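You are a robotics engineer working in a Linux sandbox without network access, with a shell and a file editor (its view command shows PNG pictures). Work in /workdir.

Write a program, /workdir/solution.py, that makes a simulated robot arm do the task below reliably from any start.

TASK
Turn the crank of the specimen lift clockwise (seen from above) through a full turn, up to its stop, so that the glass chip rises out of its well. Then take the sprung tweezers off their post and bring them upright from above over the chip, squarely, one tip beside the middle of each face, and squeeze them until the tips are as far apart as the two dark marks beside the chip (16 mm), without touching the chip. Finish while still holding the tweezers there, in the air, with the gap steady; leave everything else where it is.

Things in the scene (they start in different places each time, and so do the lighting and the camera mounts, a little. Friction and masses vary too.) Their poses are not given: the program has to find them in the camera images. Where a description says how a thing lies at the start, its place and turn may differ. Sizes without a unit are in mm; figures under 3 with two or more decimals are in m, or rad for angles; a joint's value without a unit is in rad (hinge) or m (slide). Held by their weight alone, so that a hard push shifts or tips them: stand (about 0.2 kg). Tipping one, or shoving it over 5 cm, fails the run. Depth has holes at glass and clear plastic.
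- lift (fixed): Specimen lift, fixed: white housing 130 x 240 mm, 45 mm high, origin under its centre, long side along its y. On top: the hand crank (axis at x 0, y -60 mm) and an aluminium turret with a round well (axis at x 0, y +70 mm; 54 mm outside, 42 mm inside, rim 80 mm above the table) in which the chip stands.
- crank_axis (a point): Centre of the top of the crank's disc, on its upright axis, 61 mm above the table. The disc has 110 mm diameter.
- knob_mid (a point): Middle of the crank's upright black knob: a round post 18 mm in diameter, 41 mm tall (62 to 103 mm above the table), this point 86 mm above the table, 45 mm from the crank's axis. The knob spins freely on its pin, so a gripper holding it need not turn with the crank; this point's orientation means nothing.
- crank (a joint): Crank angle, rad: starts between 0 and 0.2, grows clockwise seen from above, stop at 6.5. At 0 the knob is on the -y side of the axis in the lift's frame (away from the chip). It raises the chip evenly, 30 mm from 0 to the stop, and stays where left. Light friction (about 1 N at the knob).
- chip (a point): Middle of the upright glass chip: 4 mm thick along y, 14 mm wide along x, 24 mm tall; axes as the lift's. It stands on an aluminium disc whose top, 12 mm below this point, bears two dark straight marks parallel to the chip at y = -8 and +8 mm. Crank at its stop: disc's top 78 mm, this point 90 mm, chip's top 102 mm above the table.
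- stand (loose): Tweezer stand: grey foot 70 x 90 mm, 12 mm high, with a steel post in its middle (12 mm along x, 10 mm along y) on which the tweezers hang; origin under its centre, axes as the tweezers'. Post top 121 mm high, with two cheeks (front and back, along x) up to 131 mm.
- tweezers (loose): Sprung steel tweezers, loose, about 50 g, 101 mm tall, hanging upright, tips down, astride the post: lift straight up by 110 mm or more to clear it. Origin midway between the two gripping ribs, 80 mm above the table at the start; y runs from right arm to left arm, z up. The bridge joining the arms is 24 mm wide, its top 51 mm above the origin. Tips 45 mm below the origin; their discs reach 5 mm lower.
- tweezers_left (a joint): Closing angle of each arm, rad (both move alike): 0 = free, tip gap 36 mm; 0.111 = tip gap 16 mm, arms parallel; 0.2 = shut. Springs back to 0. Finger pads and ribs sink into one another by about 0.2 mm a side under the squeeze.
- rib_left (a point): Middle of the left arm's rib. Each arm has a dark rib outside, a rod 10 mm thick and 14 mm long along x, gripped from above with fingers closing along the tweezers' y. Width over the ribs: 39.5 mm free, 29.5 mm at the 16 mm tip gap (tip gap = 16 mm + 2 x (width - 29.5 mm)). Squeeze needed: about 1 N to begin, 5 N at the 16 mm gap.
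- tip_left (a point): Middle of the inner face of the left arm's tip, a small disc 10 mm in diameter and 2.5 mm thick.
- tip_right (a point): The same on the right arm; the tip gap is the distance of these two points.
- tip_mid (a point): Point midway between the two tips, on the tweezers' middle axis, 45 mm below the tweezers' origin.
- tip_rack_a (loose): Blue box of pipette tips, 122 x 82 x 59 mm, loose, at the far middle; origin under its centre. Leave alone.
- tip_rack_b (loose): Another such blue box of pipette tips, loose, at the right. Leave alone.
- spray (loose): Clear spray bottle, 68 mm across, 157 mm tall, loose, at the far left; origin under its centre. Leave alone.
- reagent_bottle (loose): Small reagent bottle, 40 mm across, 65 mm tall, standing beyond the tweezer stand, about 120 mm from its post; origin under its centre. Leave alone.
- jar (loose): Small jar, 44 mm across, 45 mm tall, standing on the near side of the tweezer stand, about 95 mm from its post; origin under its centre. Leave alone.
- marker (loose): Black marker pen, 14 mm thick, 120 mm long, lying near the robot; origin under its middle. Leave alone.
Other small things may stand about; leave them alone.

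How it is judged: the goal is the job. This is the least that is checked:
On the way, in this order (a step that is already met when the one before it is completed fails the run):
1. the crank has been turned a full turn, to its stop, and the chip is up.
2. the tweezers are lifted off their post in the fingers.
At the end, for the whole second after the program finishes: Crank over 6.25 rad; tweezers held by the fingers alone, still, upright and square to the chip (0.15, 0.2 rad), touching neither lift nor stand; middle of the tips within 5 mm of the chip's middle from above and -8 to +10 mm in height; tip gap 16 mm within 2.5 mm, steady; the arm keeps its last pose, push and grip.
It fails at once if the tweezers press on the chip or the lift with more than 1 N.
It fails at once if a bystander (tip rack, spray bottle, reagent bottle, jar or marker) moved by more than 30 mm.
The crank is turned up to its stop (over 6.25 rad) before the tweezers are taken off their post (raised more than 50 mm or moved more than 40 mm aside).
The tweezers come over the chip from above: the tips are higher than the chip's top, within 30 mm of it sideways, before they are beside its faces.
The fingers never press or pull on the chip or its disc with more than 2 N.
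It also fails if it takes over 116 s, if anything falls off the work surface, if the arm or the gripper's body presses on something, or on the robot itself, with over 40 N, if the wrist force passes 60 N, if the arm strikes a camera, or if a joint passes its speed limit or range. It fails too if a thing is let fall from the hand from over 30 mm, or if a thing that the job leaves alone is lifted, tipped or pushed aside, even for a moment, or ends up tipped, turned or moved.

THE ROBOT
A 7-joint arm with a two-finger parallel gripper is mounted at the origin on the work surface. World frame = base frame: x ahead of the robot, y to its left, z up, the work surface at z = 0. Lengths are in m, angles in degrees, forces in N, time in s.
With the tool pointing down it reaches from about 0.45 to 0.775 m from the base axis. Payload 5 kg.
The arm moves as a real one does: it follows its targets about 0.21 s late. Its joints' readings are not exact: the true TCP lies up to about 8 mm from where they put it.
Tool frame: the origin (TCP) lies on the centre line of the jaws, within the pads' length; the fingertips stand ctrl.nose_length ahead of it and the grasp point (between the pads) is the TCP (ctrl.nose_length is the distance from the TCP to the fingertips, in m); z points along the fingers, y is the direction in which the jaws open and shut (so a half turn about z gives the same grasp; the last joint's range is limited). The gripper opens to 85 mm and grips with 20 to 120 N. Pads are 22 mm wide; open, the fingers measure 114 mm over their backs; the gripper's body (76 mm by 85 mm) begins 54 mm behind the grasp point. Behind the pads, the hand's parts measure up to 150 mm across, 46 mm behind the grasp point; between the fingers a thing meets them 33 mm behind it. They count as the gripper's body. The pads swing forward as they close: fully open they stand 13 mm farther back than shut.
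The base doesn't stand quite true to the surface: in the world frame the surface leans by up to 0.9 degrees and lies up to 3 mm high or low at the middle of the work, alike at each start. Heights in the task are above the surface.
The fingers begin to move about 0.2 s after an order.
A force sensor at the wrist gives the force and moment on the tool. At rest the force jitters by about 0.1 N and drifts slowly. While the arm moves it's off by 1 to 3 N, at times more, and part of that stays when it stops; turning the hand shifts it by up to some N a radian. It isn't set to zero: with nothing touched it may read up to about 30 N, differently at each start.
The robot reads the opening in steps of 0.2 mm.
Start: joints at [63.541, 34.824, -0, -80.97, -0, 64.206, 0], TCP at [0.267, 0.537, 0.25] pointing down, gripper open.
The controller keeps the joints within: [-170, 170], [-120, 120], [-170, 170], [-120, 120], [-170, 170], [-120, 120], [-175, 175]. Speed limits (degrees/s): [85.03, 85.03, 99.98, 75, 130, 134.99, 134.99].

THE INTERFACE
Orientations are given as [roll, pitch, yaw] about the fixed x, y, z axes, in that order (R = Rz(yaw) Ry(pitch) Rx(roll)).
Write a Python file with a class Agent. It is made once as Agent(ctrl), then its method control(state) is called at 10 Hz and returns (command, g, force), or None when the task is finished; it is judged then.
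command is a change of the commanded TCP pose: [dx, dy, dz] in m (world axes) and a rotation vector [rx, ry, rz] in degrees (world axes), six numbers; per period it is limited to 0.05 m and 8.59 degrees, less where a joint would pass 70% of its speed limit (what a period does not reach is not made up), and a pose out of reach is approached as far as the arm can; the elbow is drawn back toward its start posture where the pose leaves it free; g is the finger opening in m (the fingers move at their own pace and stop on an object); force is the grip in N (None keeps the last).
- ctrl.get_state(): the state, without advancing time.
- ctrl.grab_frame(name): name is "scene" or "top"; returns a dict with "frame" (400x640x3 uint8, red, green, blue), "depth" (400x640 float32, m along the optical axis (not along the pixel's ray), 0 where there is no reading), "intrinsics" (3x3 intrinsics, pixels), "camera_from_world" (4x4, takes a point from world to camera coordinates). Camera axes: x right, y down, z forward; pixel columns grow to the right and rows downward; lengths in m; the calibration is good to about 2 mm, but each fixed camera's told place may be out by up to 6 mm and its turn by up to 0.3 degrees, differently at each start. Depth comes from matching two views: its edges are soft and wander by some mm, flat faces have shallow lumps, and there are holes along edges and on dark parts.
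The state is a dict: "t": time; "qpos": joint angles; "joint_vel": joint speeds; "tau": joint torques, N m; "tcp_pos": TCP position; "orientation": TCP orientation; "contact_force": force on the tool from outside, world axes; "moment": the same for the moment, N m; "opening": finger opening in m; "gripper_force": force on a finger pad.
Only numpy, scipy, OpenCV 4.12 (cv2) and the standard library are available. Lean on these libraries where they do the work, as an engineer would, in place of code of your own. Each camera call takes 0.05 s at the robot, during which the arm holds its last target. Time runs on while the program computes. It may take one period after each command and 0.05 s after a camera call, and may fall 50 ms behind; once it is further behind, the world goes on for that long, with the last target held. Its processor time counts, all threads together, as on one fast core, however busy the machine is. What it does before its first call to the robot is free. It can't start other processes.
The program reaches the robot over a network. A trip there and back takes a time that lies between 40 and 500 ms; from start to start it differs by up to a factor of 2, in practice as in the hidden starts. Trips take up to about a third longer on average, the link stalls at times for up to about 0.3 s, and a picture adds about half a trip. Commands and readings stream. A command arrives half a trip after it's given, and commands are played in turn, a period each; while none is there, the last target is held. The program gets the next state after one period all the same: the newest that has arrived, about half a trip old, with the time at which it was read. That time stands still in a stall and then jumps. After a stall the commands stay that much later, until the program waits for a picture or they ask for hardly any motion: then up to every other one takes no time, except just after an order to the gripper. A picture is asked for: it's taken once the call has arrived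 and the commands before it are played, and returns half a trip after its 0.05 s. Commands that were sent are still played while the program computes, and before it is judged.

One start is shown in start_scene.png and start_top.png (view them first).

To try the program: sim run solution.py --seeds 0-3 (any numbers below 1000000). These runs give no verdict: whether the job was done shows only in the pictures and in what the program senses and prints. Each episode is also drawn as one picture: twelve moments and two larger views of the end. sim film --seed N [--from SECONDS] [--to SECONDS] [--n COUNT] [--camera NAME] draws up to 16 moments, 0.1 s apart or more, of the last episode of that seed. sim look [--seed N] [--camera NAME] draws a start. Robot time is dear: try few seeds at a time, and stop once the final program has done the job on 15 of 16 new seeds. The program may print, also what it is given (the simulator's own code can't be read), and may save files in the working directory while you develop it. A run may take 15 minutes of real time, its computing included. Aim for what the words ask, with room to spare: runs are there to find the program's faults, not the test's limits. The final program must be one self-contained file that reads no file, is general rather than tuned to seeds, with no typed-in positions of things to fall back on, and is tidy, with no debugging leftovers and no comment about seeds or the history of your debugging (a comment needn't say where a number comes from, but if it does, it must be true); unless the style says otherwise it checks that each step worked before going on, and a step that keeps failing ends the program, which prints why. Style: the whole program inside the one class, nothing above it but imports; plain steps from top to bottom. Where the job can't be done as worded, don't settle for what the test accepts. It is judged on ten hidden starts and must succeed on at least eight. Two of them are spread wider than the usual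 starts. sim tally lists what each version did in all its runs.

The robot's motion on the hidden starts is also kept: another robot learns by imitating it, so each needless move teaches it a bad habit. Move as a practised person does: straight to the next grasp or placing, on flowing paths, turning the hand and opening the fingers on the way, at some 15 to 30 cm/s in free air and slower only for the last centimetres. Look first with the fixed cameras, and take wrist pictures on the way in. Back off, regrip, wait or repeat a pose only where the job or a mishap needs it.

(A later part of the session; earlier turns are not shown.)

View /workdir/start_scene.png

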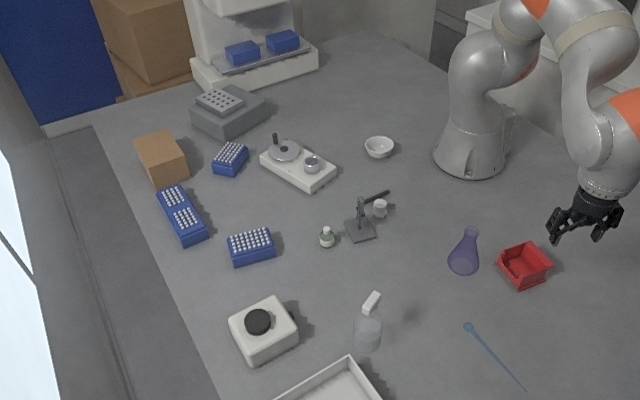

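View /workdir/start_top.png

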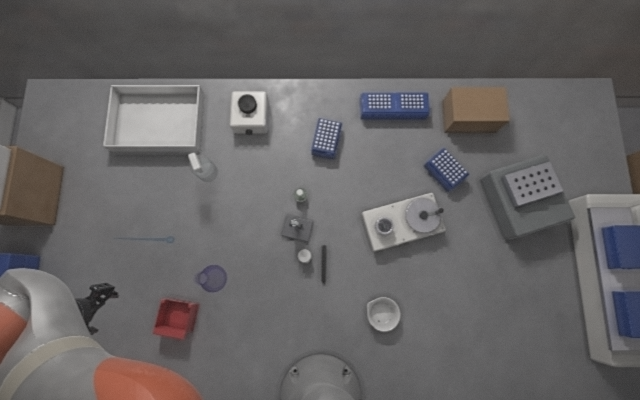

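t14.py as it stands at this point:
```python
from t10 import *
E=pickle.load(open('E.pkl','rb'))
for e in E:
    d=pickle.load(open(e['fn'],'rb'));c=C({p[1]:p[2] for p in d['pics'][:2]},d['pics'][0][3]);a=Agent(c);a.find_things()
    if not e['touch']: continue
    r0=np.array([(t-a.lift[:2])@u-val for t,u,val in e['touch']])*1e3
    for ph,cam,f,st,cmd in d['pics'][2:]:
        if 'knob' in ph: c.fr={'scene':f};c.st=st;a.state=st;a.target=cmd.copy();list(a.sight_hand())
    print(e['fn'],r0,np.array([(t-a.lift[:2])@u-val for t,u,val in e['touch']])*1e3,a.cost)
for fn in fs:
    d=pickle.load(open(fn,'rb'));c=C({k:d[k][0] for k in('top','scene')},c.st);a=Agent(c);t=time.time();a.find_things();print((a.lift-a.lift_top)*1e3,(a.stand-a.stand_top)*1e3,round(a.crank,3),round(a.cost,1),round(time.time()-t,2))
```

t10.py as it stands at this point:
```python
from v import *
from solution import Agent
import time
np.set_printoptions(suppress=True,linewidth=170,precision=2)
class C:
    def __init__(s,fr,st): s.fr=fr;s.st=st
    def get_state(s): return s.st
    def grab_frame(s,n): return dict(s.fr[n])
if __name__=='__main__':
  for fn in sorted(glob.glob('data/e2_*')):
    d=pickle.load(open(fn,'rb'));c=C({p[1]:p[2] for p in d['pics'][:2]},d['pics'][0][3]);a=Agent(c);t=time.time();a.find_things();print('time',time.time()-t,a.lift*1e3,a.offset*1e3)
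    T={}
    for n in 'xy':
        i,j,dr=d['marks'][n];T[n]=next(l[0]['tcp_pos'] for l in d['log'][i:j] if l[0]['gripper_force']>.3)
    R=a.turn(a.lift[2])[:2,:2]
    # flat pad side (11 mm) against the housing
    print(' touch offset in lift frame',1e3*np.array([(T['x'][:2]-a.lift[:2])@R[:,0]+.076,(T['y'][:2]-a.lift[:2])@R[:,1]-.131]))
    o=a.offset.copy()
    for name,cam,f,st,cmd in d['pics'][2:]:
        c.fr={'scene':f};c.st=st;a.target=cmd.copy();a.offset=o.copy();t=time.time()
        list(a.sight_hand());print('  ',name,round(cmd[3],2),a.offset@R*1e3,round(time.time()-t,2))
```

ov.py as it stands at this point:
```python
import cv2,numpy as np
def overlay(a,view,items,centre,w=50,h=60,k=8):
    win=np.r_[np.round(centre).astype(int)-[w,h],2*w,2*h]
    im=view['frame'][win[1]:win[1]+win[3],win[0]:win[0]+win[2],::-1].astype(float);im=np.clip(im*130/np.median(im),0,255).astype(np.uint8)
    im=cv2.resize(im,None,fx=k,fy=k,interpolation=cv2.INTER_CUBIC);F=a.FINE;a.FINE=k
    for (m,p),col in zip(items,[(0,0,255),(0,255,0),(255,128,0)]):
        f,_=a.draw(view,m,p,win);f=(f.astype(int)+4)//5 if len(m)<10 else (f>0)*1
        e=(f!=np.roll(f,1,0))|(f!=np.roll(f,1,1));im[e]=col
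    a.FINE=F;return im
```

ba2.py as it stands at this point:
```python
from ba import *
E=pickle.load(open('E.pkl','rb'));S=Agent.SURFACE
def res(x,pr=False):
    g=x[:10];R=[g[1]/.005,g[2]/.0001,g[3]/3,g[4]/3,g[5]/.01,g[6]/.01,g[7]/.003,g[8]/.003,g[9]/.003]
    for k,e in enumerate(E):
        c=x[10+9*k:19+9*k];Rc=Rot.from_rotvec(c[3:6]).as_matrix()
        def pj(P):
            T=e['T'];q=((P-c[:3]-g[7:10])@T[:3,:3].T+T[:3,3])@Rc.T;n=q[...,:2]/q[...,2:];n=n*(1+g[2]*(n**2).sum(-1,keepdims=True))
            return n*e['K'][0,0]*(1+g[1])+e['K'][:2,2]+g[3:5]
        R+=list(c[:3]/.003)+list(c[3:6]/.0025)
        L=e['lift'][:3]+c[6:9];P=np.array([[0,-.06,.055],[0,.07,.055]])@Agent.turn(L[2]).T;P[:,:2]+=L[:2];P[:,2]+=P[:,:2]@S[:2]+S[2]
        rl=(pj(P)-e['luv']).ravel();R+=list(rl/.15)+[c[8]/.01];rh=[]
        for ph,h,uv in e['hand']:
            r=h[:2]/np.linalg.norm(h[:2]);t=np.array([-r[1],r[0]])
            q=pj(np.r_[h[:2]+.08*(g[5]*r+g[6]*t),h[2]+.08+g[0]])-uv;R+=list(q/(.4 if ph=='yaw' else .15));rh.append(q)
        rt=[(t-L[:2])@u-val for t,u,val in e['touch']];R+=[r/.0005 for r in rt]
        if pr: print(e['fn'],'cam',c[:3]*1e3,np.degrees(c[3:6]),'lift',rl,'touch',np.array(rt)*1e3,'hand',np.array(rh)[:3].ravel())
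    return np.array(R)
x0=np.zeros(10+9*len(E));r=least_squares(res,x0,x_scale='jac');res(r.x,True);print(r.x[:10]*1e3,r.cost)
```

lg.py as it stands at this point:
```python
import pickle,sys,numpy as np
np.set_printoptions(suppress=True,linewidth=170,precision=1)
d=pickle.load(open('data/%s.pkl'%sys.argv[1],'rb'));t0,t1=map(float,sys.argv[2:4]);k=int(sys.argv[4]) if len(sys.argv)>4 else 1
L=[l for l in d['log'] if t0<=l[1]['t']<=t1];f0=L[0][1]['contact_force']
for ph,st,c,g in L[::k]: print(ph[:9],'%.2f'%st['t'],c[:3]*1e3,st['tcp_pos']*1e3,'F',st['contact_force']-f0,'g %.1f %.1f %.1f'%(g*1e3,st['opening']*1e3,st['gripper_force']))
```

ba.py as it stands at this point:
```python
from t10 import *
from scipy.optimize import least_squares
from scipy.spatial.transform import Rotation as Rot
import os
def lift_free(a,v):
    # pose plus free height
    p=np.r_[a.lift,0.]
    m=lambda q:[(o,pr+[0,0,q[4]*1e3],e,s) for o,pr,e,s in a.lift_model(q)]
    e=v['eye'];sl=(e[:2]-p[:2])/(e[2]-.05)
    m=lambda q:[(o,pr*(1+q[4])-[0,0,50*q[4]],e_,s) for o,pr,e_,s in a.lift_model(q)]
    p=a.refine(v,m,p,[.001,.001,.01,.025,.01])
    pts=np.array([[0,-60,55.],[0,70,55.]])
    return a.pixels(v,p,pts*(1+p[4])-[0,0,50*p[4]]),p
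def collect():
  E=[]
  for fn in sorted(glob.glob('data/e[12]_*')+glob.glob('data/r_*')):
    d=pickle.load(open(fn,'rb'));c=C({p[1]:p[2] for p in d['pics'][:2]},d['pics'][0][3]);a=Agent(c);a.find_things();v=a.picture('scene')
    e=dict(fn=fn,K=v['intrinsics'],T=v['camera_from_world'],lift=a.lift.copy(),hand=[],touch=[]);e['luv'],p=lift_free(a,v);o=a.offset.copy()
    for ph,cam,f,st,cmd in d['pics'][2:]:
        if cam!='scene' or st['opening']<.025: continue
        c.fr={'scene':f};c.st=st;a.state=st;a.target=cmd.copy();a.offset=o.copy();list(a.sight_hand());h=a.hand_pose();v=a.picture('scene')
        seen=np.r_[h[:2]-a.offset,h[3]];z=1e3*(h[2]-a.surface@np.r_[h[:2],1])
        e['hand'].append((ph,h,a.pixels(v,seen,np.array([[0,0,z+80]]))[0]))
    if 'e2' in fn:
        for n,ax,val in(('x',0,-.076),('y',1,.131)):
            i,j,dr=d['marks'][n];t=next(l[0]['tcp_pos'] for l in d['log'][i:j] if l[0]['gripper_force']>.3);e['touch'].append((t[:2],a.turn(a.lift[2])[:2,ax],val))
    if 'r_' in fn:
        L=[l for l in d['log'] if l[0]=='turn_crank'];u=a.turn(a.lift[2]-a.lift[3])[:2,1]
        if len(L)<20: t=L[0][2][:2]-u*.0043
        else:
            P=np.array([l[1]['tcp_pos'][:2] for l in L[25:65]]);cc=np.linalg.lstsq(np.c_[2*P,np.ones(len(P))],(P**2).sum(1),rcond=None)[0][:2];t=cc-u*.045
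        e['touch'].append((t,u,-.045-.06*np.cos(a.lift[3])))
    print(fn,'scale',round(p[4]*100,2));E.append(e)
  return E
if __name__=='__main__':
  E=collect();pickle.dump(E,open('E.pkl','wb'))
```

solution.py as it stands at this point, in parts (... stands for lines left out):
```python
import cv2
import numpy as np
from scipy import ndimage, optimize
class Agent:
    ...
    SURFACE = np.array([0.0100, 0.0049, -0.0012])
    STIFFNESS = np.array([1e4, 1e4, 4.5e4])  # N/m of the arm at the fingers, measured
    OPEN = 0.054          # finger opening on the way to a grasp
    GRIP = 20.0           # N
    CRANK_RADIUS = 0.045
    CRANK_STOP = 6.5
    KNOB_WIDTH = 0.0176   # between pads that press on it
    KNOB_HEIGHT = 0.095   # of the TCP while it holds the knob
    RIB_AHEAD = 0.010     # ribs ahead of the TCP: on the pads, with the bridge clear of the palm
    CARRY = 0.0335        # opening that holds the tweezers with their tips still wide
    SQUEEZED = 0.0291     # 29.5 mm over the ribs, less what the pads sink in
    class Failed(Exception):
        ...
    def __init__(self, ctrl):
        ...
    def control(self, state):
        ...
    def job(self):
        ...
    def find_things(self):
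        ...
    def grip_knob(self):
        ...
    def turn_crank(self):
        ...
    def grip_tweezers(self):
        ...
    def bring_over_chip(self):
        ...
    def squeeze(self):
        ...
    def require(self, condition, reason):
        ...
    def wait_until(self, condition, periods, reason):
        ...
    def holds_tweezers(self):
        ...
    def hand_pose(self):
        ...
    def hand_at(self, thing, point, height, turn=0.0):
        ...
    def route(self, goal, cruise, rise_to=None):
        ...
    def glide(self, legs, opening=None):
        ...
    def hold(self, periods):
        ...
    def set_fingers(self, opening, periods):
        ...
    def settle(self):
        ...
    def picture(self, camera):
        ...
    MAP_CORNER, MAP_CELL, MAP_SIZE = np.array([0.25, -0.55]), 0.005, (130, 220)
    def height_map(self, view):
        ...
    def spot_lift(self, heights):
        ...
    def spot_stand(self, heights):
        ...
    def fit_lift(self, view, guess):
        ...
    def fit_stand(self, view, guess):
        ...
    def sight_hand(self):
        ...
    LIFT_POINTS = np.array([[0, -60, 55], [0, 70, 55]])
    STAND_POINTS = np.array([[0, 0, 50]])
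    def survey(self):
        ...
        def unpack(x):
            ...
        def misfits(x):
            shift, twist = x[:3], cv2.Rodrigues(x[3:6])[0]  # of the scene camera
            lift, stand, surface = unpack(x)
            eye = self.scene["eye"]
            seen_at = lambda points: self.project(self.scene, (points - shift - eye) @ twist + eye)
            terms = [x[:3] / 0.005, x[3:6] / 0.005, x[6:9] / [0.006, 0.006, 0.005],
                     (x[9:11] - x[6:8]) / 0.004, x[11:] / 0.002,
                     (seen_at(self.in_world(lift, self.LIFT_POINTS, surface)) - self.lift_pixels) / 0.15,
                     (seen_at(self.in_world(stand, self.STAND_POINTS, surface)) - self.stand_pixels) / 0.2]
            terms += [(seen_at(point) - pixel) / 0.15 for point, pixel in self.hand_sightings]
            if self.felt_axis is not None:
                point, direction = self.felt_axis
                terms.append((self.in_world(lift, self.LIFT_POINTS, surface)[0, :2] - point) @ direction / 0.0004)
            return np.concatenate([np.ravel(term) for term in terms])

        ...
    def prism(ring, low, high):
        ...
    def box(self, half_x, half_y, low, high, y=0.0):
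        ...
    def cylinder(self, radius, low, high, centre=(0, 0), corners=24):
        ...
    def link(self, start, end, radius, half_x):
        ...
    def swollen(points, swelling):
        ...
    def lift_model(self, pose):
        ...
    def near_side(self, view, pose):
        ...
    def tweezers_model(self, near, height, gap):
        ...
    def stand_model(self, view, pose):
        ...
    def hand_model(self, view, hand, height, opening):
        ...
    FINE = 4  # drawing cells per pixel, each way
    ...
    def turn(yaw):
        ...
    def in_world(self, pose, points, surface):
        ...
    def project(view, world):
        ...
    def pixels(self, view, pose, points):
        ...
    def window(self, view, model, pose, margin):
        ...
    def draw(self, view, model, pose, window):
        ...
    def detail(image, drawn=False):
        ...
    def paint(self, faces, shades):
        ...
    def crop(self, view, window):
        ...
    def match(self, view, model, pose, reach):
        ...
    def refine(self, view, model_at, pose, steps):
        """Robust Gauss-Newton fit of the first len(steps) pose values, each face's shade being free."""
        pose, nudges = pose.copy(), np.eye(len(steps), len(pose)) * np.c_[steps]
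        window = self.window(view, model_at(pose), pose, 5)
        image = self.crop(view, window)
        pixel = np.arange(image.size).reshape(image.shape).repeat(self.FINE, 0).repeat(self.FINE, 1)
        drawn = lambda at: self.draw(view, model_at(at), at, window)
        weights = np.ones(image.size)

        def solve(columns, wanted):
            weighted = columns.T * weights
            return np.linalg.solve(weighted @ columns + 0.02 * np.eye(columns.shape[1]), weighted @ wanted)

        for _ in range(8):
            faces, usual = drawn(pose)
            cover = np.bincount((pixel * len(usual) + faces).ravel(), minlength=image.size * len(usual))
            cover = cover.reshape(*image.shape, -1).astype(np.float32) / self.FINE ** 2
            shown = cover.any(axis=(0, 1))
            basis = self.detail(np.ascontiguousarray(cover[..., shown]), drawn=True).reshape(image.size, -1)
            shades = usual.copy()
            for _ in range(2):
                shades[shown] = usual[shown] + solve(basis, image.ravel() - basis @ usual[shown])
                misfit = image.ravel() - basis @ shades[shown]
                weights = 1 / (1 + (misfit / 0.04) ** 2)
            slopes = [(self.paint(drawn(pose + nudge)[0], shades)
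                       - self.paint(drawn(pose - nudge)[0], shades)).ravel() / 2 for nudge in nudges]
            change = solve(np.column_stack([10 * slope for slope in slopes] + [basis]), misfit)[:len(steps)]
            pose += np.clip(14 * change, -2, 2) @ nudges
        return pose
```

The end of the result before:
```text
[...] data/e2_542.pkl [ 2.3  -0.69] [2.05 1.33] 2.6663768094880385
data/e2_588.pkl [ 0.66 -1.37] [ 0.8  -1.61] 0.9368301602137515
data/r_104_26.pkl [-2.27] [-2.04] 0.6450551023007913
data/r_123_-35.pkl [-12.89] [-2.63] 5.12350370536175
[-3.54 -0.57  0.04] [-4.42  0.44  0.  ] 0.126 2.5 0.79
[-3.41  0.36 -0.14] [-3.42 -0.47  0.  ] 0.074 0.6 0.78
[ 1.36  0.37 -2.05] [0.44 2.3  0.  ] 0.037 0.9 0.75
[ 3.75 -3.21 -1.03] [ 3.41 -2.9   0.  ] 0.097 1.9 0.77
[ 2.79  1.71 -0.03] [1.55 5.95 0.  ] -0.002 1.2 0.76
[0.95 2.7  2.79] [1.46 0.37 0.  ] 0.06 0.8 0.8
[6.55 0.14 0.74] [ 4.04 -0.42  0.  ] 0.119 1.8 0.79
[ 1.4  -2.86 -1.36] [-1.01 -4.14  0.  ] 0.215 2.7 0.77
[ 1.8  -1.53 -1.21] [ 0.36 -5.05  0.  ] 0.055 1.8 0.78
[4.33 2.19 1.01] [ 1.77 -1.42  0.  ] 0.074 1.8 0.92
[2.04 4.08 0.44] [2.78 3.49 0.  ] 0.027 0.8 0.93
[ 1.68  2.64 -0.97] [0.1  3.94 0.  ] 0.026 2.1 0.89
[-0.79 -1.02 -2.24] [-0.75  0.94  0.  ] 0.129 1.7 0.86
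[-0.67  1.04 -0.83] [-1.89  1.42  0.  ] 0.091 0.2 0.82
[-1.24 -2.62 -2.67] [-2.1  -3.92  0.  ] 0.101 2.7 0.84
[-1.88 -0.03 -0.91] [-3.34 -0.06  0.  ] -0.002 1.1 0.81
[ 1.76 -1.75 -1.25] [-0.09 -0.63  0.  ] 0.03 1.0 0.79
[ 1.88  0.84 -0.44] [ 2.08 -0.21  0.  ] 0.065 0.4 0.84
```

```bash
cd /workdir; sed -i 's|x\[11:\] / 0.002,|x[11:] / (0.0003 if self.felt_axis is None else 0.0015),|' solution.py; sed -i 's/1e3,a.cost)/1e3,a.cost,(a.surface-a.SURFACE)*1e3)/' t14.py; OMP_NUM_THREADS=1 python3 t14.py | head -5; cat solution.py dev_tail.py > dev.py; sim run dev.py --seeds 0,2,3,4 || sim run dev.py --seeds 2-4
```

```text
data/e2_507.pkl [9.29 1.72] [2.41 1.74] 1.8913636384030554 [ 0.    0.   -0.01]
data/e2_542.pkl [ 2.26 -0.69] [1.91 1.02] 2.688313218258047 [ 0.    0.   -0.01]
data/e2_588.pkl [ 0.63 -1.39] [ 0.61 -1.97] 0.9565425045896745 [ 0.    0.   -0.01]
data/r_104_26.pkl [-2.27] [-2.07] 0.6453312024194342 [ 0.  0. -0.]
data/r_123_-35.pkl [-12.9] [-1.88] 5.231700266066164 [0.   0.   0.02]
seed 0: ran (35.19 s, 1.14 s of it while the program computed)
  peaks (forces smoothed over 0.04 s; joint_speed as a share of its limit): {'wrist_N': 22.31, 'joint_speed': 0.37}
  printed:
    s_264_63 [ 0.526  0.128 -0.338] 0.076 [ 0.589 -0.207  0.174]
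      grip_knob       t 6.7 dlift [ 2.1 -1.   0.4] dstand [ 2.3 -1. ] rise -0.0 cost 0.7
      turn_crank      t 18.6 dlift [-1.  -1.5 -0.1] dstand [-1.  -1.4] rise -1.1 cost 1.2
      crank load max 21.9 ticks 83
      grip_tweezers   t 22.1 dlift [ 1.  -0.4 -0.8] dstand [ 0.1 -2.6] rise -1.2 cost 3.3
      bring_over_chip t 29.7 dlift [-0.5  0.2  1.4] dstand [0.4 0.4] rise -1.0 cost 4.8
      done 32.3 0.02916 4.98
seed 2: ran (32.63 s, 1.14 s of it while the program computed)
  peaks (forces smoothed over 0.04 s; joint_speed as a share of its limit): {'wrist_N': 17.76, 'joint_speed': 0.36}
  printed:
    s_271_100 [ 0.54   0.201 -0.287] 0.128 [ 0.65  -0.151  0.035]
      grip_knob       t 5.8 dlift [-0.  -1.6  0.2] dstand [ 0.1 -1.8] rise -0.0 cost 2.7
      turn_crank      t 17.2 dlift [-0.1 -0.1  0. ] dstand [-0.1 -0.2] rise -0.2 cost 2.7
      crank load max 11.2 ticks 80
      grip_tweezers   t 20.6 dlift [ 1.1 -0.5 -2.2] dstand [-0.8 -2.5] rise 0.0 cost 4.3
      bring_over_chip t 27.5 dlift [-0.5  0.2  1.8] dstand [0.7 1. ] rise 0.4 cost 7.8
      done 30.0 0.02916 4.99
seed 3: ran (36.96 s, 1.13 s of it while the program computed)
  peaks (forces smoothed over 0.04 s; joint_speed as a share of its limit): {'wrist_N': 24.4, 'joint_speed': 0.39}
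  printed:
    s_292_-106 [ 0.587 -0.214  0.056] 0.034 [ 0.606  0.186 -0.064]
      grip_knob       t 7.8 dlift [ 0.1  1.7 -0.2] dstand [0.1 1.4] rise -0.0 cost 1.0
      turn_crank      t 19.9 dlift [-1.3 -3.5 -0.1] dstand [-1.2 -3.2] rise -2.1 cost 2.4
      crank load max 5.7 ticks 85
      grip_tweezers   t 24.3 dlift [ 0.2 -0.  -0.5] dstand [ 0.5 -0.5] rise -1.9 cost 2.6
      bring_over_chip t 31.4 dlift [0.2 0.  0.3] dstand [-0.   0.1] rise -1.9 cost 3.8
      done 34.0 0.02916 5.18
seed 4: ran (34.34 s, 1.15 s of it while the program computed)
  peaks (forces smoothed over 0.04 s; joint_speed as a share of its limit): {'wrist_N': 20.7, 'joint_speed': 0.38}
  printed:
    s_252_76 [ 0.507  0.156 -0.297] 0.058 [ 0.482 -0.154  0.03 ]
      grip_knob       t 6.3 dlift [ 6.7 -2.   0.9] dstand [ 7.2 -1.8] rise -0.0 cost 1.9
      turn_crank      t 18.4 dlift [0.2 0.4 0.1] dstand [0.3 0.3] rise 0.2 cost 2.0
      crank load max 10.8 ticks 82
      grip_tweezers   t 21.8 dlift [ 0.8 -0.3 -1.8] dstand [-0.6 -1.2] rise 0.5 cost 3.3
      bring_over_chip t 28.9 dlift [-0.5  0.1  1.1] dstand [0.5 0.9] rise 0.9 cost 5.5
      done 31.5 0.029403 5.04
seed 0 drawn, picture: /workdir/pics/film_32_0.png
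seed 2 drawn, picture: /workdir/pics/film_32_2.png
seed 3 drawn, picture: /workdir/pics/film_32_3.png
seed 4 drawn, picture: /workdir/pics/film_32_4.png
4 run
```

```bash
cd /workdir; cat > probe_tail.py <<'E'

Dev=Agent
class Agent(Dev):
    def creep(s,name,point,height,d,expect):
        R=s.turn(s.lift[2]);d=R@d;z=height+.045+s.RIB_AHEAD
        goal=s.hand_at(s.lift,point,z);up=s.target.copy();up[2]=.175
        start=goal-np.r_[d*.005,0];over=start.copy();over[2]=.175
        yield from s.glide([(up,.1),(over,.1),(start+[0,0,.02,0],.1),(start,.05)]);yield from s.hold(12)
        s.phase='probe'+name;F=[];s.save();out=[]
        for k in range(200):
            f=-s.state['contact_force']@d;F.append(f);pos=(s.state['tcp_pos']-goal[:3])@d
            ex=f-np.median(F[-14:-3] or F)
            if k%10==0 or ex>.25: print('   ',name,'t %.2f pos %.2f f %.2f'%(s.state['t'],pos*1e3,ex))
            if ex>.4 and k>12: break
            yield s.target+np.r_[d*.00005,0]
        print('  CONTACT',name,'tips short of belief by %.2f mm'%(pos*1e3))
        yield s.target-np.r_[d*.002,0]
        yield from s.glide([(start,.05)]);s.save()
    def extra(s):
        yield from s.creep('x',(-.070,.07),.038,[1,0,0],0)
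        yield from s.creep('y',(0,.1305),.038,[0,-1,0],0)
        yield from s.creep('z',(0,.15),.005,[0,0,-1],0)
E
cat solution.py dev_tail.py probe_tail.py > probe.py; sim run probe.py --seeds 2-3
cat > tw.py <<'E'
from t10 import *
from ov import *
import sys
I=[]
for fn in sorted(glob.glob('data/s_*')):
    d=pickle.load(open(fn,'rb'));c=C({p[1]:p[2] for p in d['pics'][:2]},d['pics'][0][3]);a=Agent(c);a.surface=d['notes']['surface']
    for ph,cam,f,st,cmd in d['pics'][4:5]:
        c.fr={'scene':f};a.state=st;v=a.picture('scene');h=a.hand_pose();z=1e3*(h[2]-a.surface@np.r_[h[:2],1])
        m=a.hand_model(v,h,z,1e3*st['opening']);sc,seen=a.match(v,m,h[[0,1,3]],12);seen=a.refine(v,lambda p:m,seen,[.001,.001])
        tw=a.tweezers_model(a.near_side(v,h),z-10,24.8)
        I.append(overlay(a,v,[],a.pixels(v,seen,np.array([0,0,z-25.])),18,22,11));I.append(overlay(a,v,[(tw+tw+tw,seen),(m,seen)],a.pixels(v,seen,np.array([0,0,z-25.])),18,22,11))
cv2.imwrite('a.png',np.vstack([np.hstack(I[0::2]),np.hstack(I[1::2])]))
E
python3 tw.py
```

View /workdir/a.png

```text
seed 2: ran (81.75 s, 1.14 s of it while the program computed)
  peaks (forces smoothed over 0.04 s; joint_speed as a share of its limit): {'wrist_N': 17.76, 'joint_speed': 0.36}
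  printed:
    s_271_100 [ 0.54   0.201 -0.287] 0.128 [ 0.65  -0.151  0.035]
      grip_knob       t 5.8 dlift [-0.  -1.6  0.2] dstand [ 0.1 -1.8] rise -0.0 cost 2.7
      turn_crank      t 17.2 dlift [-0.1 -0.1  0. ] dstand [-0.1 -0.2] rise -0.2 cost 2.7
      crank load max 11.2 ticks 80
      grip_tweezers   t 20.6 dlift [ 1.1 -0.5 -2.2] dstand [-0.8 -2.5] rise 0.0 cost 4.3
      bring_over_chip t 27.5 dlift [-0.5  0.2  1.8] dstand [0.7 1. ] rise 0.4 cost 7.8
      done 30.0 0.02916 4.99
        x t 34.99 pos -5.01 f 0.00
        x t 36.01 pos -4.77 f -0.20
        x t 36.69 pos -4.43 f 0.29
        x t 36.98 pos -4.29 f 0.18
        x t 37.99 pos -3.79 f 0.02
        x t 39.02 pos -3.26 f 0.02
        x t 40.00 pos -2.77 f 0.10
        x t 40.96 pos -2.29 f -0.04
        x t 42.02 pos -1.76 f 0.19
        x t 42.94 pos -1.30 f -0.08
        x t 43.98 pos -0.78 f -0.12
        x t 44.90 pos -0.33 f 0.30
        x t 45.01 pos -0.28 f 0.29
        x t 45.21 pos -0.19 f 0.28
        x t 45.31 pos -0.14 f 0.29
        x t 45.38 pos -0.10 f 0.31
        x t 45.98 pos 0.19 f 0.16
        x t 46.98 pos 0.65 f 0.12
        x t 47.17 pos 0.75 f 0.35
        x t 47.51 pos 0.91 f 0.27
        x t 47.70 pos 1.00 f 0.27
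        x t 47.78 pos 1.04 f 0.29
        x t 47.91 pos 1.10 f 0.27
        x t 47.99 pos 1.14 f 0.08
        x t 48.95 pos 1.62 f -0.00
        x t 50.00 pos 2.14 f 0.05
        x t 50.98 pos 2.63 f -0.09
        x t 52.00 pos 3.14 f 0.21
        x t 53.01 pos 3.64 f 0.00
        x t 53.98 pos 4.13 f 0.08
      CONTACT x tips short of belief by 4.59 mm
        y t 60.49 pos -4.99 f 0.00
        y t 61.42 pos -4.80 f -0.14
        y t 62.49 pos -4.27 f 0.15
        y t 63.49 pos -3.77 f 0.04
        y t 64.49 pos -3.27 f -0.06
        y t 65.49 pos -2.76 f -0.00
        y t 66.46 pos -2.28 f -0.06
        y t 67.38 pos -1.82 f 0.28
        y t 67.45 pos -1.79 f 0.14
        y t 68.52 pos -1.25 f -0.08
        y t 69.48 pos -0.77 f -0.19
        y t 70.48 pos -0.27 f 0.03
        y t 71.50 pos 0.24 f 0.13
        y t 71.79 pos 0.39 f 0.28
        y t 71.99 pos 0.48 f 0.32
        y t 72.07 pos 0.51 f 0.26
        y t 72.17 pos 0.54 f 0.46
      CONTACT y tips short of belief by 0.54 mm
        z t 77.00 pos -5.04 f 0.00
        z t 77.98 pos -4.83 f 0.23
        z t 78.97 pos -4.32 f 0.02
        z t 79.31 pos -4.16 f 0.47
      CONTACT z tips short of belief by -4.16 mm
seed 3: ran (76.28 s, 1.13 s of it while the program computed)
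  peaks (forces smoothed over 0.04 s; joint_speed as a share of its limit): {'wrist_N': 24.4, 'joint_speed': 0.39}
  printed:
    s_292_-106 [ 0.587 -0.214  0.056] 0.034 [ 0.606  0.186 -0.064]
      grip_knob       t 7.8 dlift [ 0.1  1.7 -0.2] dstand [0.1 1.4] rise -0.0 cost 1.0
      turn_crank      t 19.9 dlift [-1.3 -3.5 -0.1] dstand [-1.2 -3.2] rise -2.1 cost 2.4
      crank load max 5.7 ticks 85
      grip_tweezers   t 24.3 dlift [ 0.2 -0.  -0.5] dstand [ 0.5 -0.5] rise -1.9 cost 2.6
      bring_over_chip t 31.4 dlift [0.2 0.  0.3] dstand [-0.   0.1] rise -1.9 cost 3.8
      done 34.0 0.02916 5.18
        x t 39.36 pos -5.01 f 0.00
        x t 40.24 pos -4.91 f -0.01
        x t 41.26 pos -4.41 f 0.02
        x t 42.33 pos -3.87 f -0.01
        x t 43.32 pos -3.38 f 0.02
        x t 44.30 pos -2.88 f -0.02
        x t 45.35 pos -2.35 f 0.10
        x t 45.52 pos -2.28 f 0.29
        x t 45.70 pos -2.22 f 0.58
      CONTACT x tips short of belief by -2.22 mm
        y t 51.17 pos -5.00 f 0.00
        y t 52.24 pos -4.82 f 0.04
        y t 53.21 pos -4.38 f 0.05
        y t 54.23 pos -3.86 f -0.14
        y t 55.24 pos -3.36 f 0.03
        y t 56.21 pos -2.88 f -0.02
        y t 57.15 pos -2.44 f 0.42
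      CONTACT y tips short of belief by -2.44 mm
        z t 61.98 pos -4.99 f 0.00
        z t 62.98 pos -4.85 f 0.07
        z t 64.05 pos -4.32 f -0.27
        z t 65.04 pos -3.84 f 0.12
        z t 66.03 pos -3.33 f -0.06
        z t 67.02 pos -2.84 f 0.03
        z t 68.07 pos -2.31 f -0.05
        z t 68.97 pos -1.85 f 0.05
        z t 70.05 pos -1.33 f 0.04
        z t 71.02 pos -0.84 f 0.02
        z t 72.03 pos -0.33 f 0.08
        z t 72.42 pos -0.12 f 0.29
        z t 72.60 pos -0.03 f 0.29
        z t 72.69 pos 0.02 f 0.27
        z t 73.03 pos 0.18 f 0.18
        z t 73.63 pos 0.46 f 0.85
      CONTACT z tips short of belief by 0.46 mm
seed 2 drawn, picture: /workdir/pics/film_34_2.png
seed 3 drawn, picture: /workdir/pics/film_34_3.png
2 run
```

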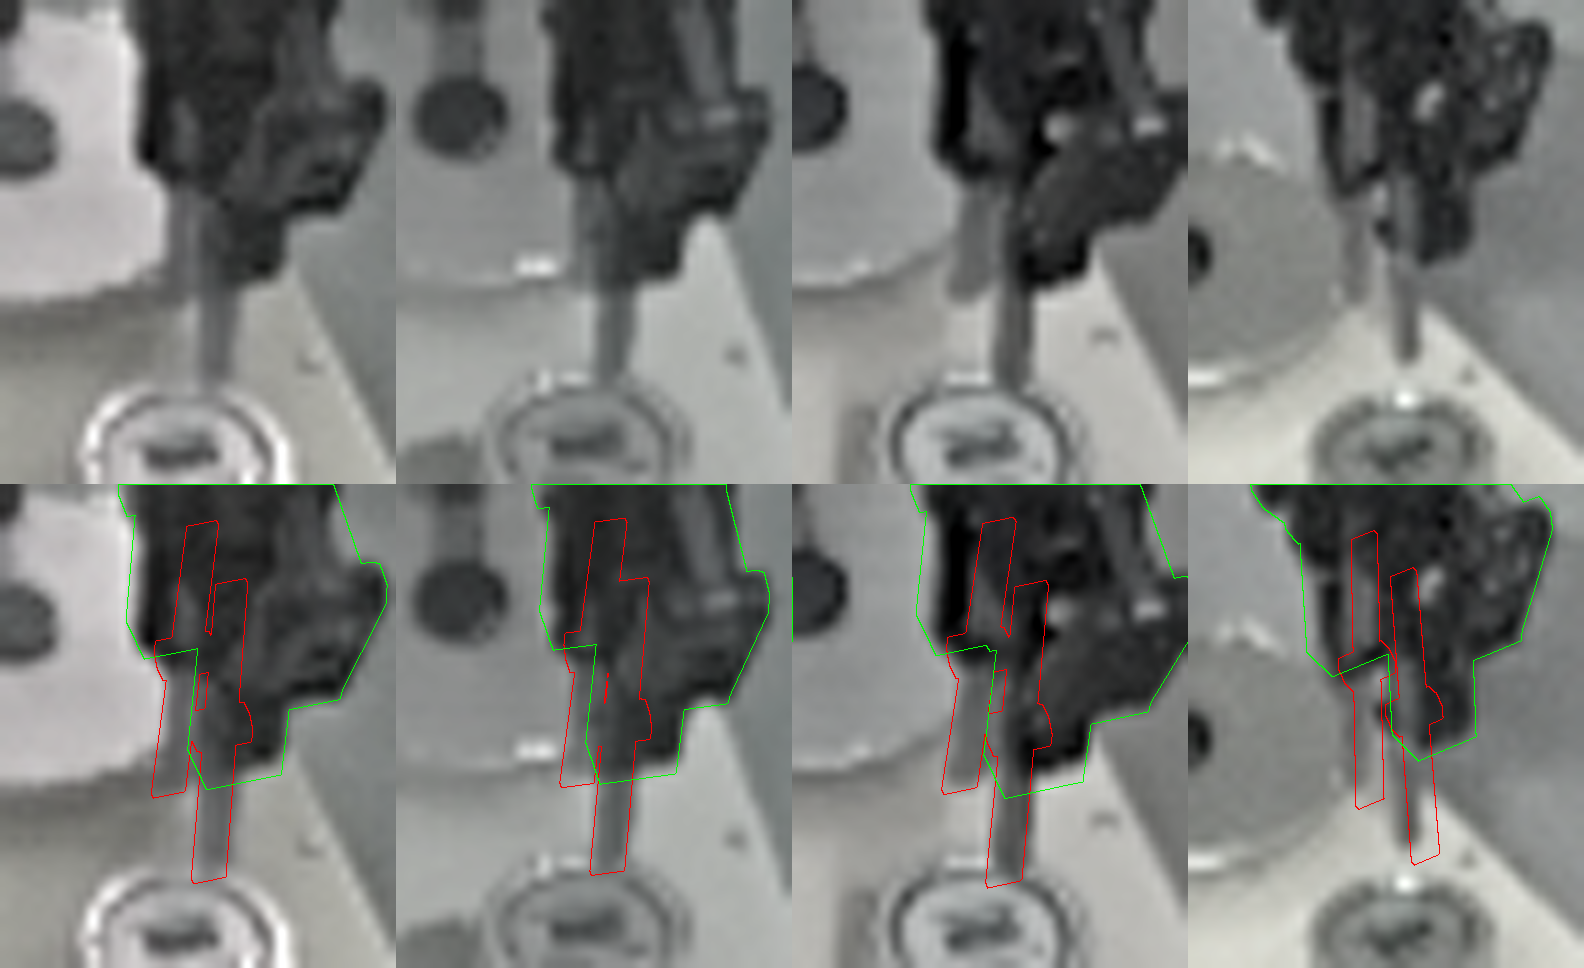

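```bash
cd /workdir; cat > pr.py <<'E'
import pickle,glob,numpy as np,sys
from solution import Agent
np.set_printoptions(suppress=True,linewidth=200,precision=2)
for fn in sys.argv[1:]:
    d=pickle.load(open('data/%s.pkl'%fn,'rb'));lift=d['notes']['lift'];R=Agent.turn(lift[2])
    for n,dr in(('x',R[:,0]),('y',-R[:,1]),('z',np.array([0,0,-1]))):
        L=[l for l in d['log'] if l[0]=='probe'+n];p=np.array([l[1]['tcp_pos']@dr for l in L]);c=np.array([l[2][:3]@dr for l in L])
        if not len(L):continue
        k=np.argmax(np.diff(c)<-1e-4)+9;F=np.array([-l[1]['contact_force']@dr for l in L[:k]]);M=np.array([l[1]['moment']@np.cross([0,0,1],dr) for l in L[:k]]);p=(p[:k]-p[0]-.005)*1e3
        m=k//5*5;f=lambda a:a[k-m:].reshape(-1,5).mean(1)[-26:]
        print(fn,n);print(' p',f(p));print(' F',f(F-F[:10].mean()));print(' M',f(M-M[:10].mean())*10)
E
python3 pr.py s_271_100 s_292_-106
python3 - <<'E'
s=open('ba.py').read()
s=s.replace("glob.glob('data/r_*')","glob.glob('data/s_*')").replace("a=Agent(c);a.find_things();v=a.picture('scene')","a=Agent(c);a.find_things();v=a.picture('scene');a.lift=np.r_[a.lift,a.crank]")
s=s.replace("e['luv'],p=lift_free(a,v);o=a.offset.copy()","e['luv']=a.lift_pixels;a.survey=lambda:0;e['suv']=a.stand_pixels;e['top']=(a.lift_top,a.stand_top)").replace("a.offset=o.copy();","")
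s=s.replace("for ph,cam,f,st,cmd in d['pics'][2:]:","for ph,cam,f,st,cmd in d['pics'][2:-1]:")
i=s.index("        seen=np.r_");j=s.index("    if 'e2'")
s=s[:i]+"        e['hand'].append((ph,h,a.hand_sightings[-1][1]))\n"+s[j:]
i=s.index("    if 'r_' in");j=s.index("  return E")
s=s[:i]+"    if 's_' in fn: t,u=d['notes']['felt'];e['touch'].append((t,u,-.06*np.cos(a.lift[3])))\n    E.append(e)\n"+s[j:]
open('ba.py','w').write(s)
E
cat > ba2.py <<'E'
from ba import *
E=pickle.load(open('E.pkl','rb'));S=Agent.SURFACE;G=12
def true(p,g):
    r=p[:2]/np.linalg.norm(p[:2]);t=np.array([-r[1],r[0]]);return p[:2]+g[1]*r+g[2]*t+g[3]*r*(np.linalg.norm(p[:2])-.58),r,t
def res(x,pr=False):
    g=x[:G];R=[g[1]/.006,g[2]/.006,g[3]/.01,g[4]/.005,g[5]/.01,g[6]/.01,g[7]/.003,g[8]/.005,g[9]/.005,g[10]/.005,g[11]/.005]
    for k,e in enumerate(E):
        c=x[G+9*k:G+9+9*k];Rc=Rot.from_rotvec(c[3:6]+g[8:11]).as_matrix()
        def pj(P):
            T=e['T'];q=((P-c[:3]-[0,0,g[11]])@T[:3,:3].T+T[:3,3])@Rc.T;n=q[...,:2]/q[...,2:]
            return n*e['K'][0,0]*(1+g[4])+e['K'][:2,2]
        R+=list(c[:3]/.0035)+list(c[3:6]/.003)
        L=e['lift'][:3]+c[6:9];P=np.array([[0,-.06,.055],[0,.07,.055]])@Agent.turn(L[2]).T;P[:,:2]+=L[:2];P[:,2]+=P[:,:2]@S[:2]+S[2]
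        rl=(pj(P)-e['luv']).ravel();R+=list(rl/.15)+[c[8]/.01];rh=[]
        for ph,h,uv in e['hand']:
            xy,r,t=true(h,g)
            q=pj(np.r_[xy+.08*(g[5]*r+g[6]*t),h[2]+.08+g[0]+g[7]*(ph in('bring_over_chip','end','chip'))])-uv;R+=list(q/(.4 if ph=='yaw' else .15));rh.append(q)
        rt=[(true(t,g)[0]-L[:2])@u-val for t,u,val in e['touch']];R+=[r/.0005 for r in rt]
        if pr: print(e['fn'],'cam',c[:3]*1e3,np.degrees(c[3:6]),'lift',rl,'touch',np.array(rt)*1e3,'hand',np.array(rh)[:4].ravel())
    return np.array(R)
x0=np.zeros(G+9*len(E));r=least_squares(res,x0,x_scale='jac');res(r.x,True);print('dz rho tau rs f tiltr tiltt dzshut rot3 camz',r.x[:G]*1e3,r.cost);print(np.sqrt(np.diag(np.linalg.inv(r.jac.T@r.jac)))[:G]*1e3)
E
python3 ba.py; python3 ba2.py
```

```text
s_271_100 x
 p [-1.27 -1.02 -0.78 -0.52 -0.27 -0.04  0.2   0.43  0.67  0.91  1.15  1.4   1.65  1.9   2.15  2.4   2.64  2.9   3.15  3.39  3.65  3.89  4.14  4.4   4.64  4.21]
 F [0.28 0.29 0.13 0.27 0.48 0.57 0.62 0.61 0.79 0.92 0.97 0.82 0.88 0.86 0.92 0.92 0.91 1.05 1.1  1.07 1.08 1.16 1.22 1.15 1.36 0.87]
 M [ 0.    0.01 -0.02 -0.02  0.31  0.56  0.85  1.19  1.51  1.83  2.12  2.11  2.08  2.13  2.11  2.1   2.12  2.25  2.38  2.37  2.37  2.41  2.36  2.31  2.31  1.47]
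s_271_100 y
 p [-5.   -4.92 -4.69 -4.42 -4.18 -3.93 -3.69 -3.44 -3.18 -2.93 -2.68 -2.43 -2.18 -1.92 -1.68 -1.42 -1.17 -0.94 -0.69 -0.43 -0.17  0.06  0.33  0.54  0.07]
 F [ 0.05 -0.05 -0.1   0.02 -0.02  0.1  -0.    0.02 -0.02 -0.04 -0.04  0.05  0.05  0.2   0.14  0.16  0.2   0.09 -0.03 -0.02 -0.07 -0.1   0.08  0.48  0.42]
 M [ 0.03 -0.03 -0.   -0.02 -0.02 -0.03 -0.03 -0.04  0.01  0.01  0.02  0.03  0.    0.    0.03  0.04  0.04  0.03 -0.04 -0.   -0.05  0.   -0.02  0.85  0.84]
s_271_100 z
 p [-4.99 -4.88 -4.62 -4.37 -4.12 -4.43]
 F [ 0.04  0.01 -0.28 -0.23 -0.21 -1.28]
 M [0. 0. 0. 0. 0. 0.]
s_292_-106 x
 p [-5.   -4.92 -4.64 -4.42 -4.14 -3.9  -3.65 -3.42 -3.15 -2.91 -2.66 -2.4  -2.21 -2.03]
 F [-0.01  0.04  0.12  0.12  0.1   0.13  0.1   0.14  0.18  0.28  0.25  0.32  0.78  0.88]
 M [-0.   -0.04 -0.04  0.06  0.05  0.04  0.03  0.02  0.01  0.04  0.07  0.18  1.3   1.76]
s_292_-106 y
 p [-4.99 -4.86 -4.63 -4.41 -4.16 -3.9  -3.67 -3.41 -3.15 -2.91 -2.66 -2.45 -2.42]
 F [-0.    0.04  0.07  0.03 -0.03 -0.04 -0.02 -0.12 -0.1  -0.15 -0.21  0.22  0.53]
 M [ 0.02 -0.    0.03  0.   -0.01 -0.01 -0.02  0.   -0.02  0.   -0.03  1.07  1.75]
s_292_-106 z
 p [-4.99 -4.8  -4.54 -4.28 -4.04 -3.81 -3.54 -3.28 -3.04 -2.81 -2.57 -2.28 -2.02 -1.79 -1.55 -1.3  -1.05 -0.79 -0.55 -0.3  -0.04  0.2   0.45  0.55]
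 F [ 0.01  0.06  0.04 -0.11 -0.07  0.05 -0.01 -0.07  0.03 -0.04 -0.1  -0.08 -0.06 -0.03  0.   -0.03 -0.05 -0.06 -0.06  0.02  0.21  0.22  0.92  1.81]
 M [0. 0. 0. 0. 0. 0. 0. 0. 0. 0. 0. 0. 0. 0. 0. 0. 0. 0. 0. 0. 0. 0. 0. 0.]
data/e1_523.pkl cam [-13.05  -6.79   4.3 ] [ 0.43 -0.06 -0.16] lift [ 0.05  0.33 -0.05 -0.29] touch [] hand [-0.18 -0.48  0.09  1.5   0.11 -1.02]
data/e1_609.pkl cam [-19.1   -7.88   8.36] [-0.01 -0.21  0.58] lift [-0.14 -0.4   0.13  0.37] touch [] hand [ 0.06 -0.5  -0.32 -0.01  0.29  0.54]
data/e2_507.pkl cam [27.79 30.5  81.7 ] [ 1.7  -0.38 -2.16] lift [-0.08  2.63 -0.27  1.03] touch [3.93 8.97] hand [ 0.74  0.38 -0.63 -2.43  0.14 -1.23  0.22 -1.03]
data/e2_542.pkl cam [13.37  5.62 68.99] [ 1.47 -0.55 -2.45] lift [-0.2   2.41 -0.14  1.42] touch [ 4.51 10.3 ] hand [ 1.93 -0.19 -0.42 -2.53 -1.07 -0.95 -1.01 -0.65]
data/e2_588.pkl cam [  2.33 -32.33 127.38] [ 4.82 -1.38 -0.03] lift [-0.29  3.04  0.81  5.06] touch [ 8.84 17.68] hand [-0.87 -2.19  0.82 -4.97 -0.41 -0.37 -0.18 -0.24]
data/s_252_76.pkl cam [-49.21 -21.1  -85.84] [-2.13  0.44  1.35] lift [-0.02 -1.5  -0.32 -2.12] touch [10.51] hand [ 0.37  2.9  -0.48  0.44  0.6  -0.91 -0.16  1.02]
data/s_264_63.pkl cam [-35.63   0.02 -76.8 ] [-2.45  0.58  1.48] lift [ 0.13 -1.28 -0.19 -2.59] touch [11.] hand [ 0.67  3.62 -1.07 -0.12  0.66 -0.83 -0.21  1.01]
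data/s_271_100.pkl cam [-37.44   5.69 -75.08] [-3.15  0.84  1.45] lift [ 0.13 -1.33 -0.33 -2.77] touch [12.35] hand [ 0.86  4.13 -1.14 -0.28  0.65 -0.93 -0.18  0.97]
data/s_292_-106.pkl cam [-31.13  -1.52 -31.86] [-1.14  0.3   0.53] lift [-0.31 -1.05 -0.36 -0.95] touch [4.89] hand [-0.15  1.5   0.17 -0.16  0.55 -0.3   0.06  0.81]
dz rho tau rs f tiltr tiltt dzshut rot3 camz [  61.96  -63.45   16.31  -62.47   59.81  231.57 -107.86    2.92  -22.59  -20.74   28.79   43.18] 10355.945566000586
[0.9  1.15 1.   2.08 2.55 6.63 6.85 0.29 2.01 1.35 1.57 3.59]
```

```bash
cd /workdir; sed -i 's/(t,u,-.06\*np.cos/(t,u,.06*np.cos/' ba.py; python3 ba.py; python3 ba2.py
```

```text
data/e1_523.pkl cam [ 2.46  1.64 -0.59] [0.12 0.11 0.06] lift [-0.    0.01  0.   -0.  ] touch [] hand [-0.06  0.    0.06  0.   -0.    0.01]
data/e1_609.pkl cam [-3.67 -0.76  2.47] [-0.1   0.02  0.08] lift [-0.   -0.01  0.    0.01] touch [] hand [ 0.06 -0.08 -0.01 -0.11 -0.05  0.18]
data/e2_507.pkl cam [ 1.85 -0.04  0.46] [ 0.15 -0.07 -0.19] lift [-0.    0.11 -0.03  0.04] touch [0.22 0.37] hand [ 0.18  0.07 -0.1  -0.1  -0.08 -0.17 -0.    0.02]
data/e2_542.pkl cam [1.09 0.1  4.75] [-0.18  0.06 -0.04] lift [-0.01 -0.04  0.04  0.14] touch [-0.02  0.41] hand [ 0.06 -0.09  0.05 -0.09 -0.26 -0.1  -0.2   0.2 ]
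data/e2_588.pkl cam [-0.7  -4.14 -1.21] [-0.   -0.21 -0.05] lift [ 0.02 -0.11  0.14  0.03] touch [-0.55  0.15] hand [-0.16 -0.09 -0.12  0.1  -0.06  0.    0.17  0.14]
data/s_252_76.pkl cam [ 0.31 -2.44 -0.01] [ 0.19 -0.08 -0.12] lift [ 0.02  0.08 -0.    0.06] touch [-0.42] hand [-0.06  0.17  0.1  -0.07 -0.07 -0.03  0.02 -0.19]
data/s_264_63.pkl cam [ 0.51  2.99 -3.21] [0.01 0.2  0.09] lift [-0.   -0.08 -0.02 -0.13] touch [0.63] hand [ 0.04  0.21 -0.14 -0.06  0.06  0.04  0.03  0.02]
data/s_271_100.pkl cam [-0.99 -0.55  4.83] [-0.15  0.11 -0.01] lift [-0.02 -0.09  0.03  0.11] touch [-0.13] hand [-0.03  0.2  -0.04 -0.08  0.06  0.01 -0.01 -0.16]
data/s_292_-106.pkl cam [-3.87 -2.37 -2.39] [-0.02 -0.07  0.06] lift [-0.09 -0.16  0.02 -0.01] touch [0.43] hand [ 0.16  0.09  0.06 -0.07 -0.11  0.09 -0.03  0.06]
dz rho tau rs f tiltr tiltt dzshut rot3 camz [ 1.06 -1.27  0.21  5.58  1.89 10.29 -3.75 -0.19  0.92  3.62 -5.75 10.39] 37.84565091942774
[0.78 1.12 1.   2.14 2.44 6.13 6.54 0.32 2.07 1.37 1.6  3.58]
```

```bash
cd /workdir; cat > ht.py <<'E'
from t10 import *
from multiprocessing import Pool
import solution,inspect,textwrap
src=textwrap.dedent(inspect.getsource(Agent.refine)).replace("    return pose","    self.c=np.log1p((misfit/.04)**2).sum()-np.log1p((image/.04)**2).sum()\n    return pose").replace("range(8)","range(self.IT)").replace("window = self.window(view, model_at(pose), pose, 5)","window = self.WIN")
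ns=dict(vars(solution));exec(src,ns)
Q0=dict(ky=61.5,kh=79,oy=53,oh=32.5,iy=31,ih=36,px=9,pt=6.5,ptip=-15,ptop=31,py=32,sy=13,sh=82,sr=6,sx=15,fr=6,fx=12,dy=28,dh=78,ey=4,eh=5,dr=6.5,dx=9.5,cr=5,cx=12,r=37,b0=81,b1=111,bx=18.5,by=37,pmx=11,pmy=25,pmh=51,top=154.5,fl=38,fl2=38,flh=175,k1=2.5,k2=5.5,k3=3)
class A(Agent):
    refine=ns['refine']
    def hand_model(self, view, hand, height, opening):
        q=self.Q;shut=(54-opening)/20;n=np.array
        kn=n([q['ky']-q['k1']*shut,q['kh']-q['k2']*shut]);mv=n([10,q['k3']])*shut
        o,i=n([q['oy'],q['oh']])-mv,n([q['iy'],q['ih']])-mv
        finger=[self.box(q['px'],q['pt'],q['ptip']-mv[1],q['ptop'],q['py']-mv[0]),self.link(n([q['sy'],q['sh']]),i,q['sr'],q['sx']),self.link(o,i,q['fr'],q['fx']),self.link(n([q['dy'],q['dh']]),kn-[q['ey'],q['eh']],q['dr'],q['dx']),self.link(kn,o,q['cr'],q['cx'])]
        body=self.cylinder(q['r'],q['b0'],q['b1']);body[0]*=[q['bx']/q['r'],q['by']/q['r'],1]
        fl=np.stack([self.cylinder(q['fl'],q['top'],0)[0],self.cylinder(q['fl2'],0,q['flh'])[1]])
        near=self.near_side(view,hand)
        dark=[(2*s*near,p*[s,s,1]) for s in(-1,1) for p in finger]+[(0,self.box(q['pmx'],q['pmy'],q['pmh'],100)),(3,body),(4,self.cylinder(q['r'],q['b1'],q['top']))]
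        return [(o,p+[0,0,height+6.3],e,s) for o,p,e,s in [(o,p,-.65,-.65) for o,p in dark]+[(5,fl,0,0)]]
obs=[]
for fn in sorted(glob.glob('data/e[12]_*')+glob.glob('data/s_*')+glob.glob('data/r_123*')):
    d=pickle.load(open(fn,'rb'))
    for ph,cam,f,st,cmd in d['pics'][2:-1]:
        if cam=='scene' and st['opening']>.025 and not(ph=='yaw' and abs(cmd[3])>.8):
            a=A(C({'scene':f},st));a.Q=Q0;v=a.picture('scene');h=a.hand_pose();z=1e3*(h[2]-a.surface@np.r_[h[:2],1]);m=a.hand_model(v,h,z,1e3*st['opening'])
            p=a.match(v,m,h[[0,1,3]],12)[1];a.WIN=a.window(v,m,p,7);obs.append((a,v,h,z,1e3*st['opening'],p))
def one(x):
    k,Q,p,it=x;a,v,h,z,o,_=obs[k];a.Q=Q;a.IT=it;m=a.hand_model(v,h,z,o);return a.refine(v,lambda q:m,p,[.001,.001]),a.c
if __name__=='__main__':
  Q=dict(Q0);P=[o[5] for o in obs];print(len(obs))
  with Pool(4) as pool:
    ev=lambda Q,it:pool.map(one,[(k,Q,p,it) for k,p in enumerate(P)])
    for st in(4,2,1,1,.5):
        P=[r[0] for r in ev(Q,6)];cur=np.mean([r[1] for r in ev(Q,1)]);print(cur)
        for k in Q:
            for sg in(1,-1):
                while True:
                    Z=dict(Q);Z[k]+=sg*st
                    if Z[k]<1 and k!='ptip': break
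                    c=np.mean([r[1] for r in ev(Z,1)])
                    if c<cur-.15*st: Q,cur=Z,c
                    else: break
        print(cur,Q,flush=True)
E
export OMP_NUM_THREADS=1; time python3 ht.py
```

```text
47
-1207.2928
-1274.2592 {'ky': 61.5, 'kh': 79, 'oy': 53, 'oh': 32.5, 'iy': 31, 'ih': 40, 'px': 9, 'pt': 6.5, 'ptip': -15, 'ptop': 23, 'py': 32, 'sy': 5, 'sh': 82, 'sr': 6, 'sx': 15, 'fr': 6, 'fx': 12, 'dy': 28, 'dh': 78, 'ey': 12, 'eh': 9, 'dr': 6.5, 'dx': 9.5, 'cr': 5, 'cx': 12, 'r': 37, 'b0': 89, 'b1': 111, 'bx': 18.5, 'by': 37, 'pmx': 15, 'pmy': 25, 'pmh': 55, 'top': 154.5, 'fl': 38, 'fl2': 46, 'flh': 175, 'k1': 2.5, 'k2': 5.5, 'k3': 3}
-1281.7751
-1305.9137 {'ky': 61.5, 'kh': 79, 'oy': 53, 'oh': 32.5, 'iy': 31, 'ih': 40, 'px': 9, 'pt': 6.5, 'ptip': -15, 'ptop': 23, 'py': 32, 'sy': 5, 'sh': 76, 'sr': 6, 'sx': 15, 'fr': 6, 'fx': 10, 'dy': 26, 'dh': 76, 'ey': 12, 'eh': 9, 'dr': 6.5, 'dx': 9.5, 'cr': 5, 'cx': 12, 'r': 37, 'b0': 93, 'b1': 109, 'bx': 14.5, 'by': 39, 'pmx': 17, 'pmy': 23, 'pmh': 57, 'top': 154.5, 'fl': 38, 'fl2': 46, 'flh': 177, 'k1': 2.5, 'k2': 5.5, 'k3': 3}
-1308.1793
-1363.2501 {'ky': 61.5, 'kh': 79, 'oy': 52, 'oh': 31.5, 'iy': 31, 'ih': 39, 'px': 9, 'pt': 5.5, 'ptip': -15, 'ptop': 23, 'py': 31, 'sy': 6, 'sh': 76, 'sr': 5, 'sx': 15, 'fr': 6, 'fx': 9, 'dy': 26, 'dh': 79, 'ey': 12, 'eh': 10, 'dr': 6.5, 'dx': 8.5, 'cr': 5, 'cx': 12, 'r': 36, 'b0': 92, 'b1': 107, 'bx': 12.5, 'by': 39, 'pmx': 17, 'pmy': 24, 'pmh': 56, 'top': 154.5, 'fl': 38, 'fl2': 47, 'flh': 177, 'k1': 2.5, 'k2': 5.5, 'k3': 3}
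-1375.1187
-1397.9008 {'ky': 61.5, 'kh': 79, 'oy': 52, 'oh': 31.5, 'iy': 31, 'ih': 38, 'px': 10, 'pt': 4.5, 'ptip': -16, 'ptop': 24, 'py': 31, 'sy': 6, 'sh': 77, 'sr': 4, 'sx': 15, 'fr': 6, 'fx': 9, 'dy': 25, 'dh': 79, 'ey': 11, 'eh': 8, 'dr': 6.5, 'dx': 4.5, 'cr': 5, 'cx': 12, 'r': 36, 'b0': 93, 'b1': 106, 'bx': 10.5, 'by': 39, 'pmx': 17, 'pmy': 24, 'pmh': 56, 'top': 154.5, 'fl': 38, 'fl2': 47, 'flh': 177, 'k1': 2.5, 'k2': 5.5, 'k3': 3}
-1400.3376
-1435.0957 {'ky': 61.0, 'kh': 79, 'oy': 52, 'oh': 31.5, 'iy': 30.5, 'ih': 37.5, 'px': 10, 'pt': 4.5, 'ptip': -16, 'ptop': 24, 'py': 31, 'sy': 6, 'sh': 77, 'sr': 4, 'sx': 15, 'fr': 6, 'fx': 8.5, 'dy': 32.5, 'dh': 81.5, 'ey': 4.0, 'eh': 5.5, 'dr': 8.0, 'dx': 4.0, 'cr': 5, 'cx': 12, 'r': 36, 'b0': 94.0, 'b1': 106, 'bx': 10.5, 'by': 39, 'pmx': 16.5, 'pmy': 25.0, 'pmh': 56, 'top': 154.5, 'fl': 38.5, 'fl2': 47.5, 'flh': 178.0, 'k1': 2.0, 'k2': 6.0, 'k3': 2.5}

real	1m14.789s
user	4m42.145s
sys	0m1.324s
```

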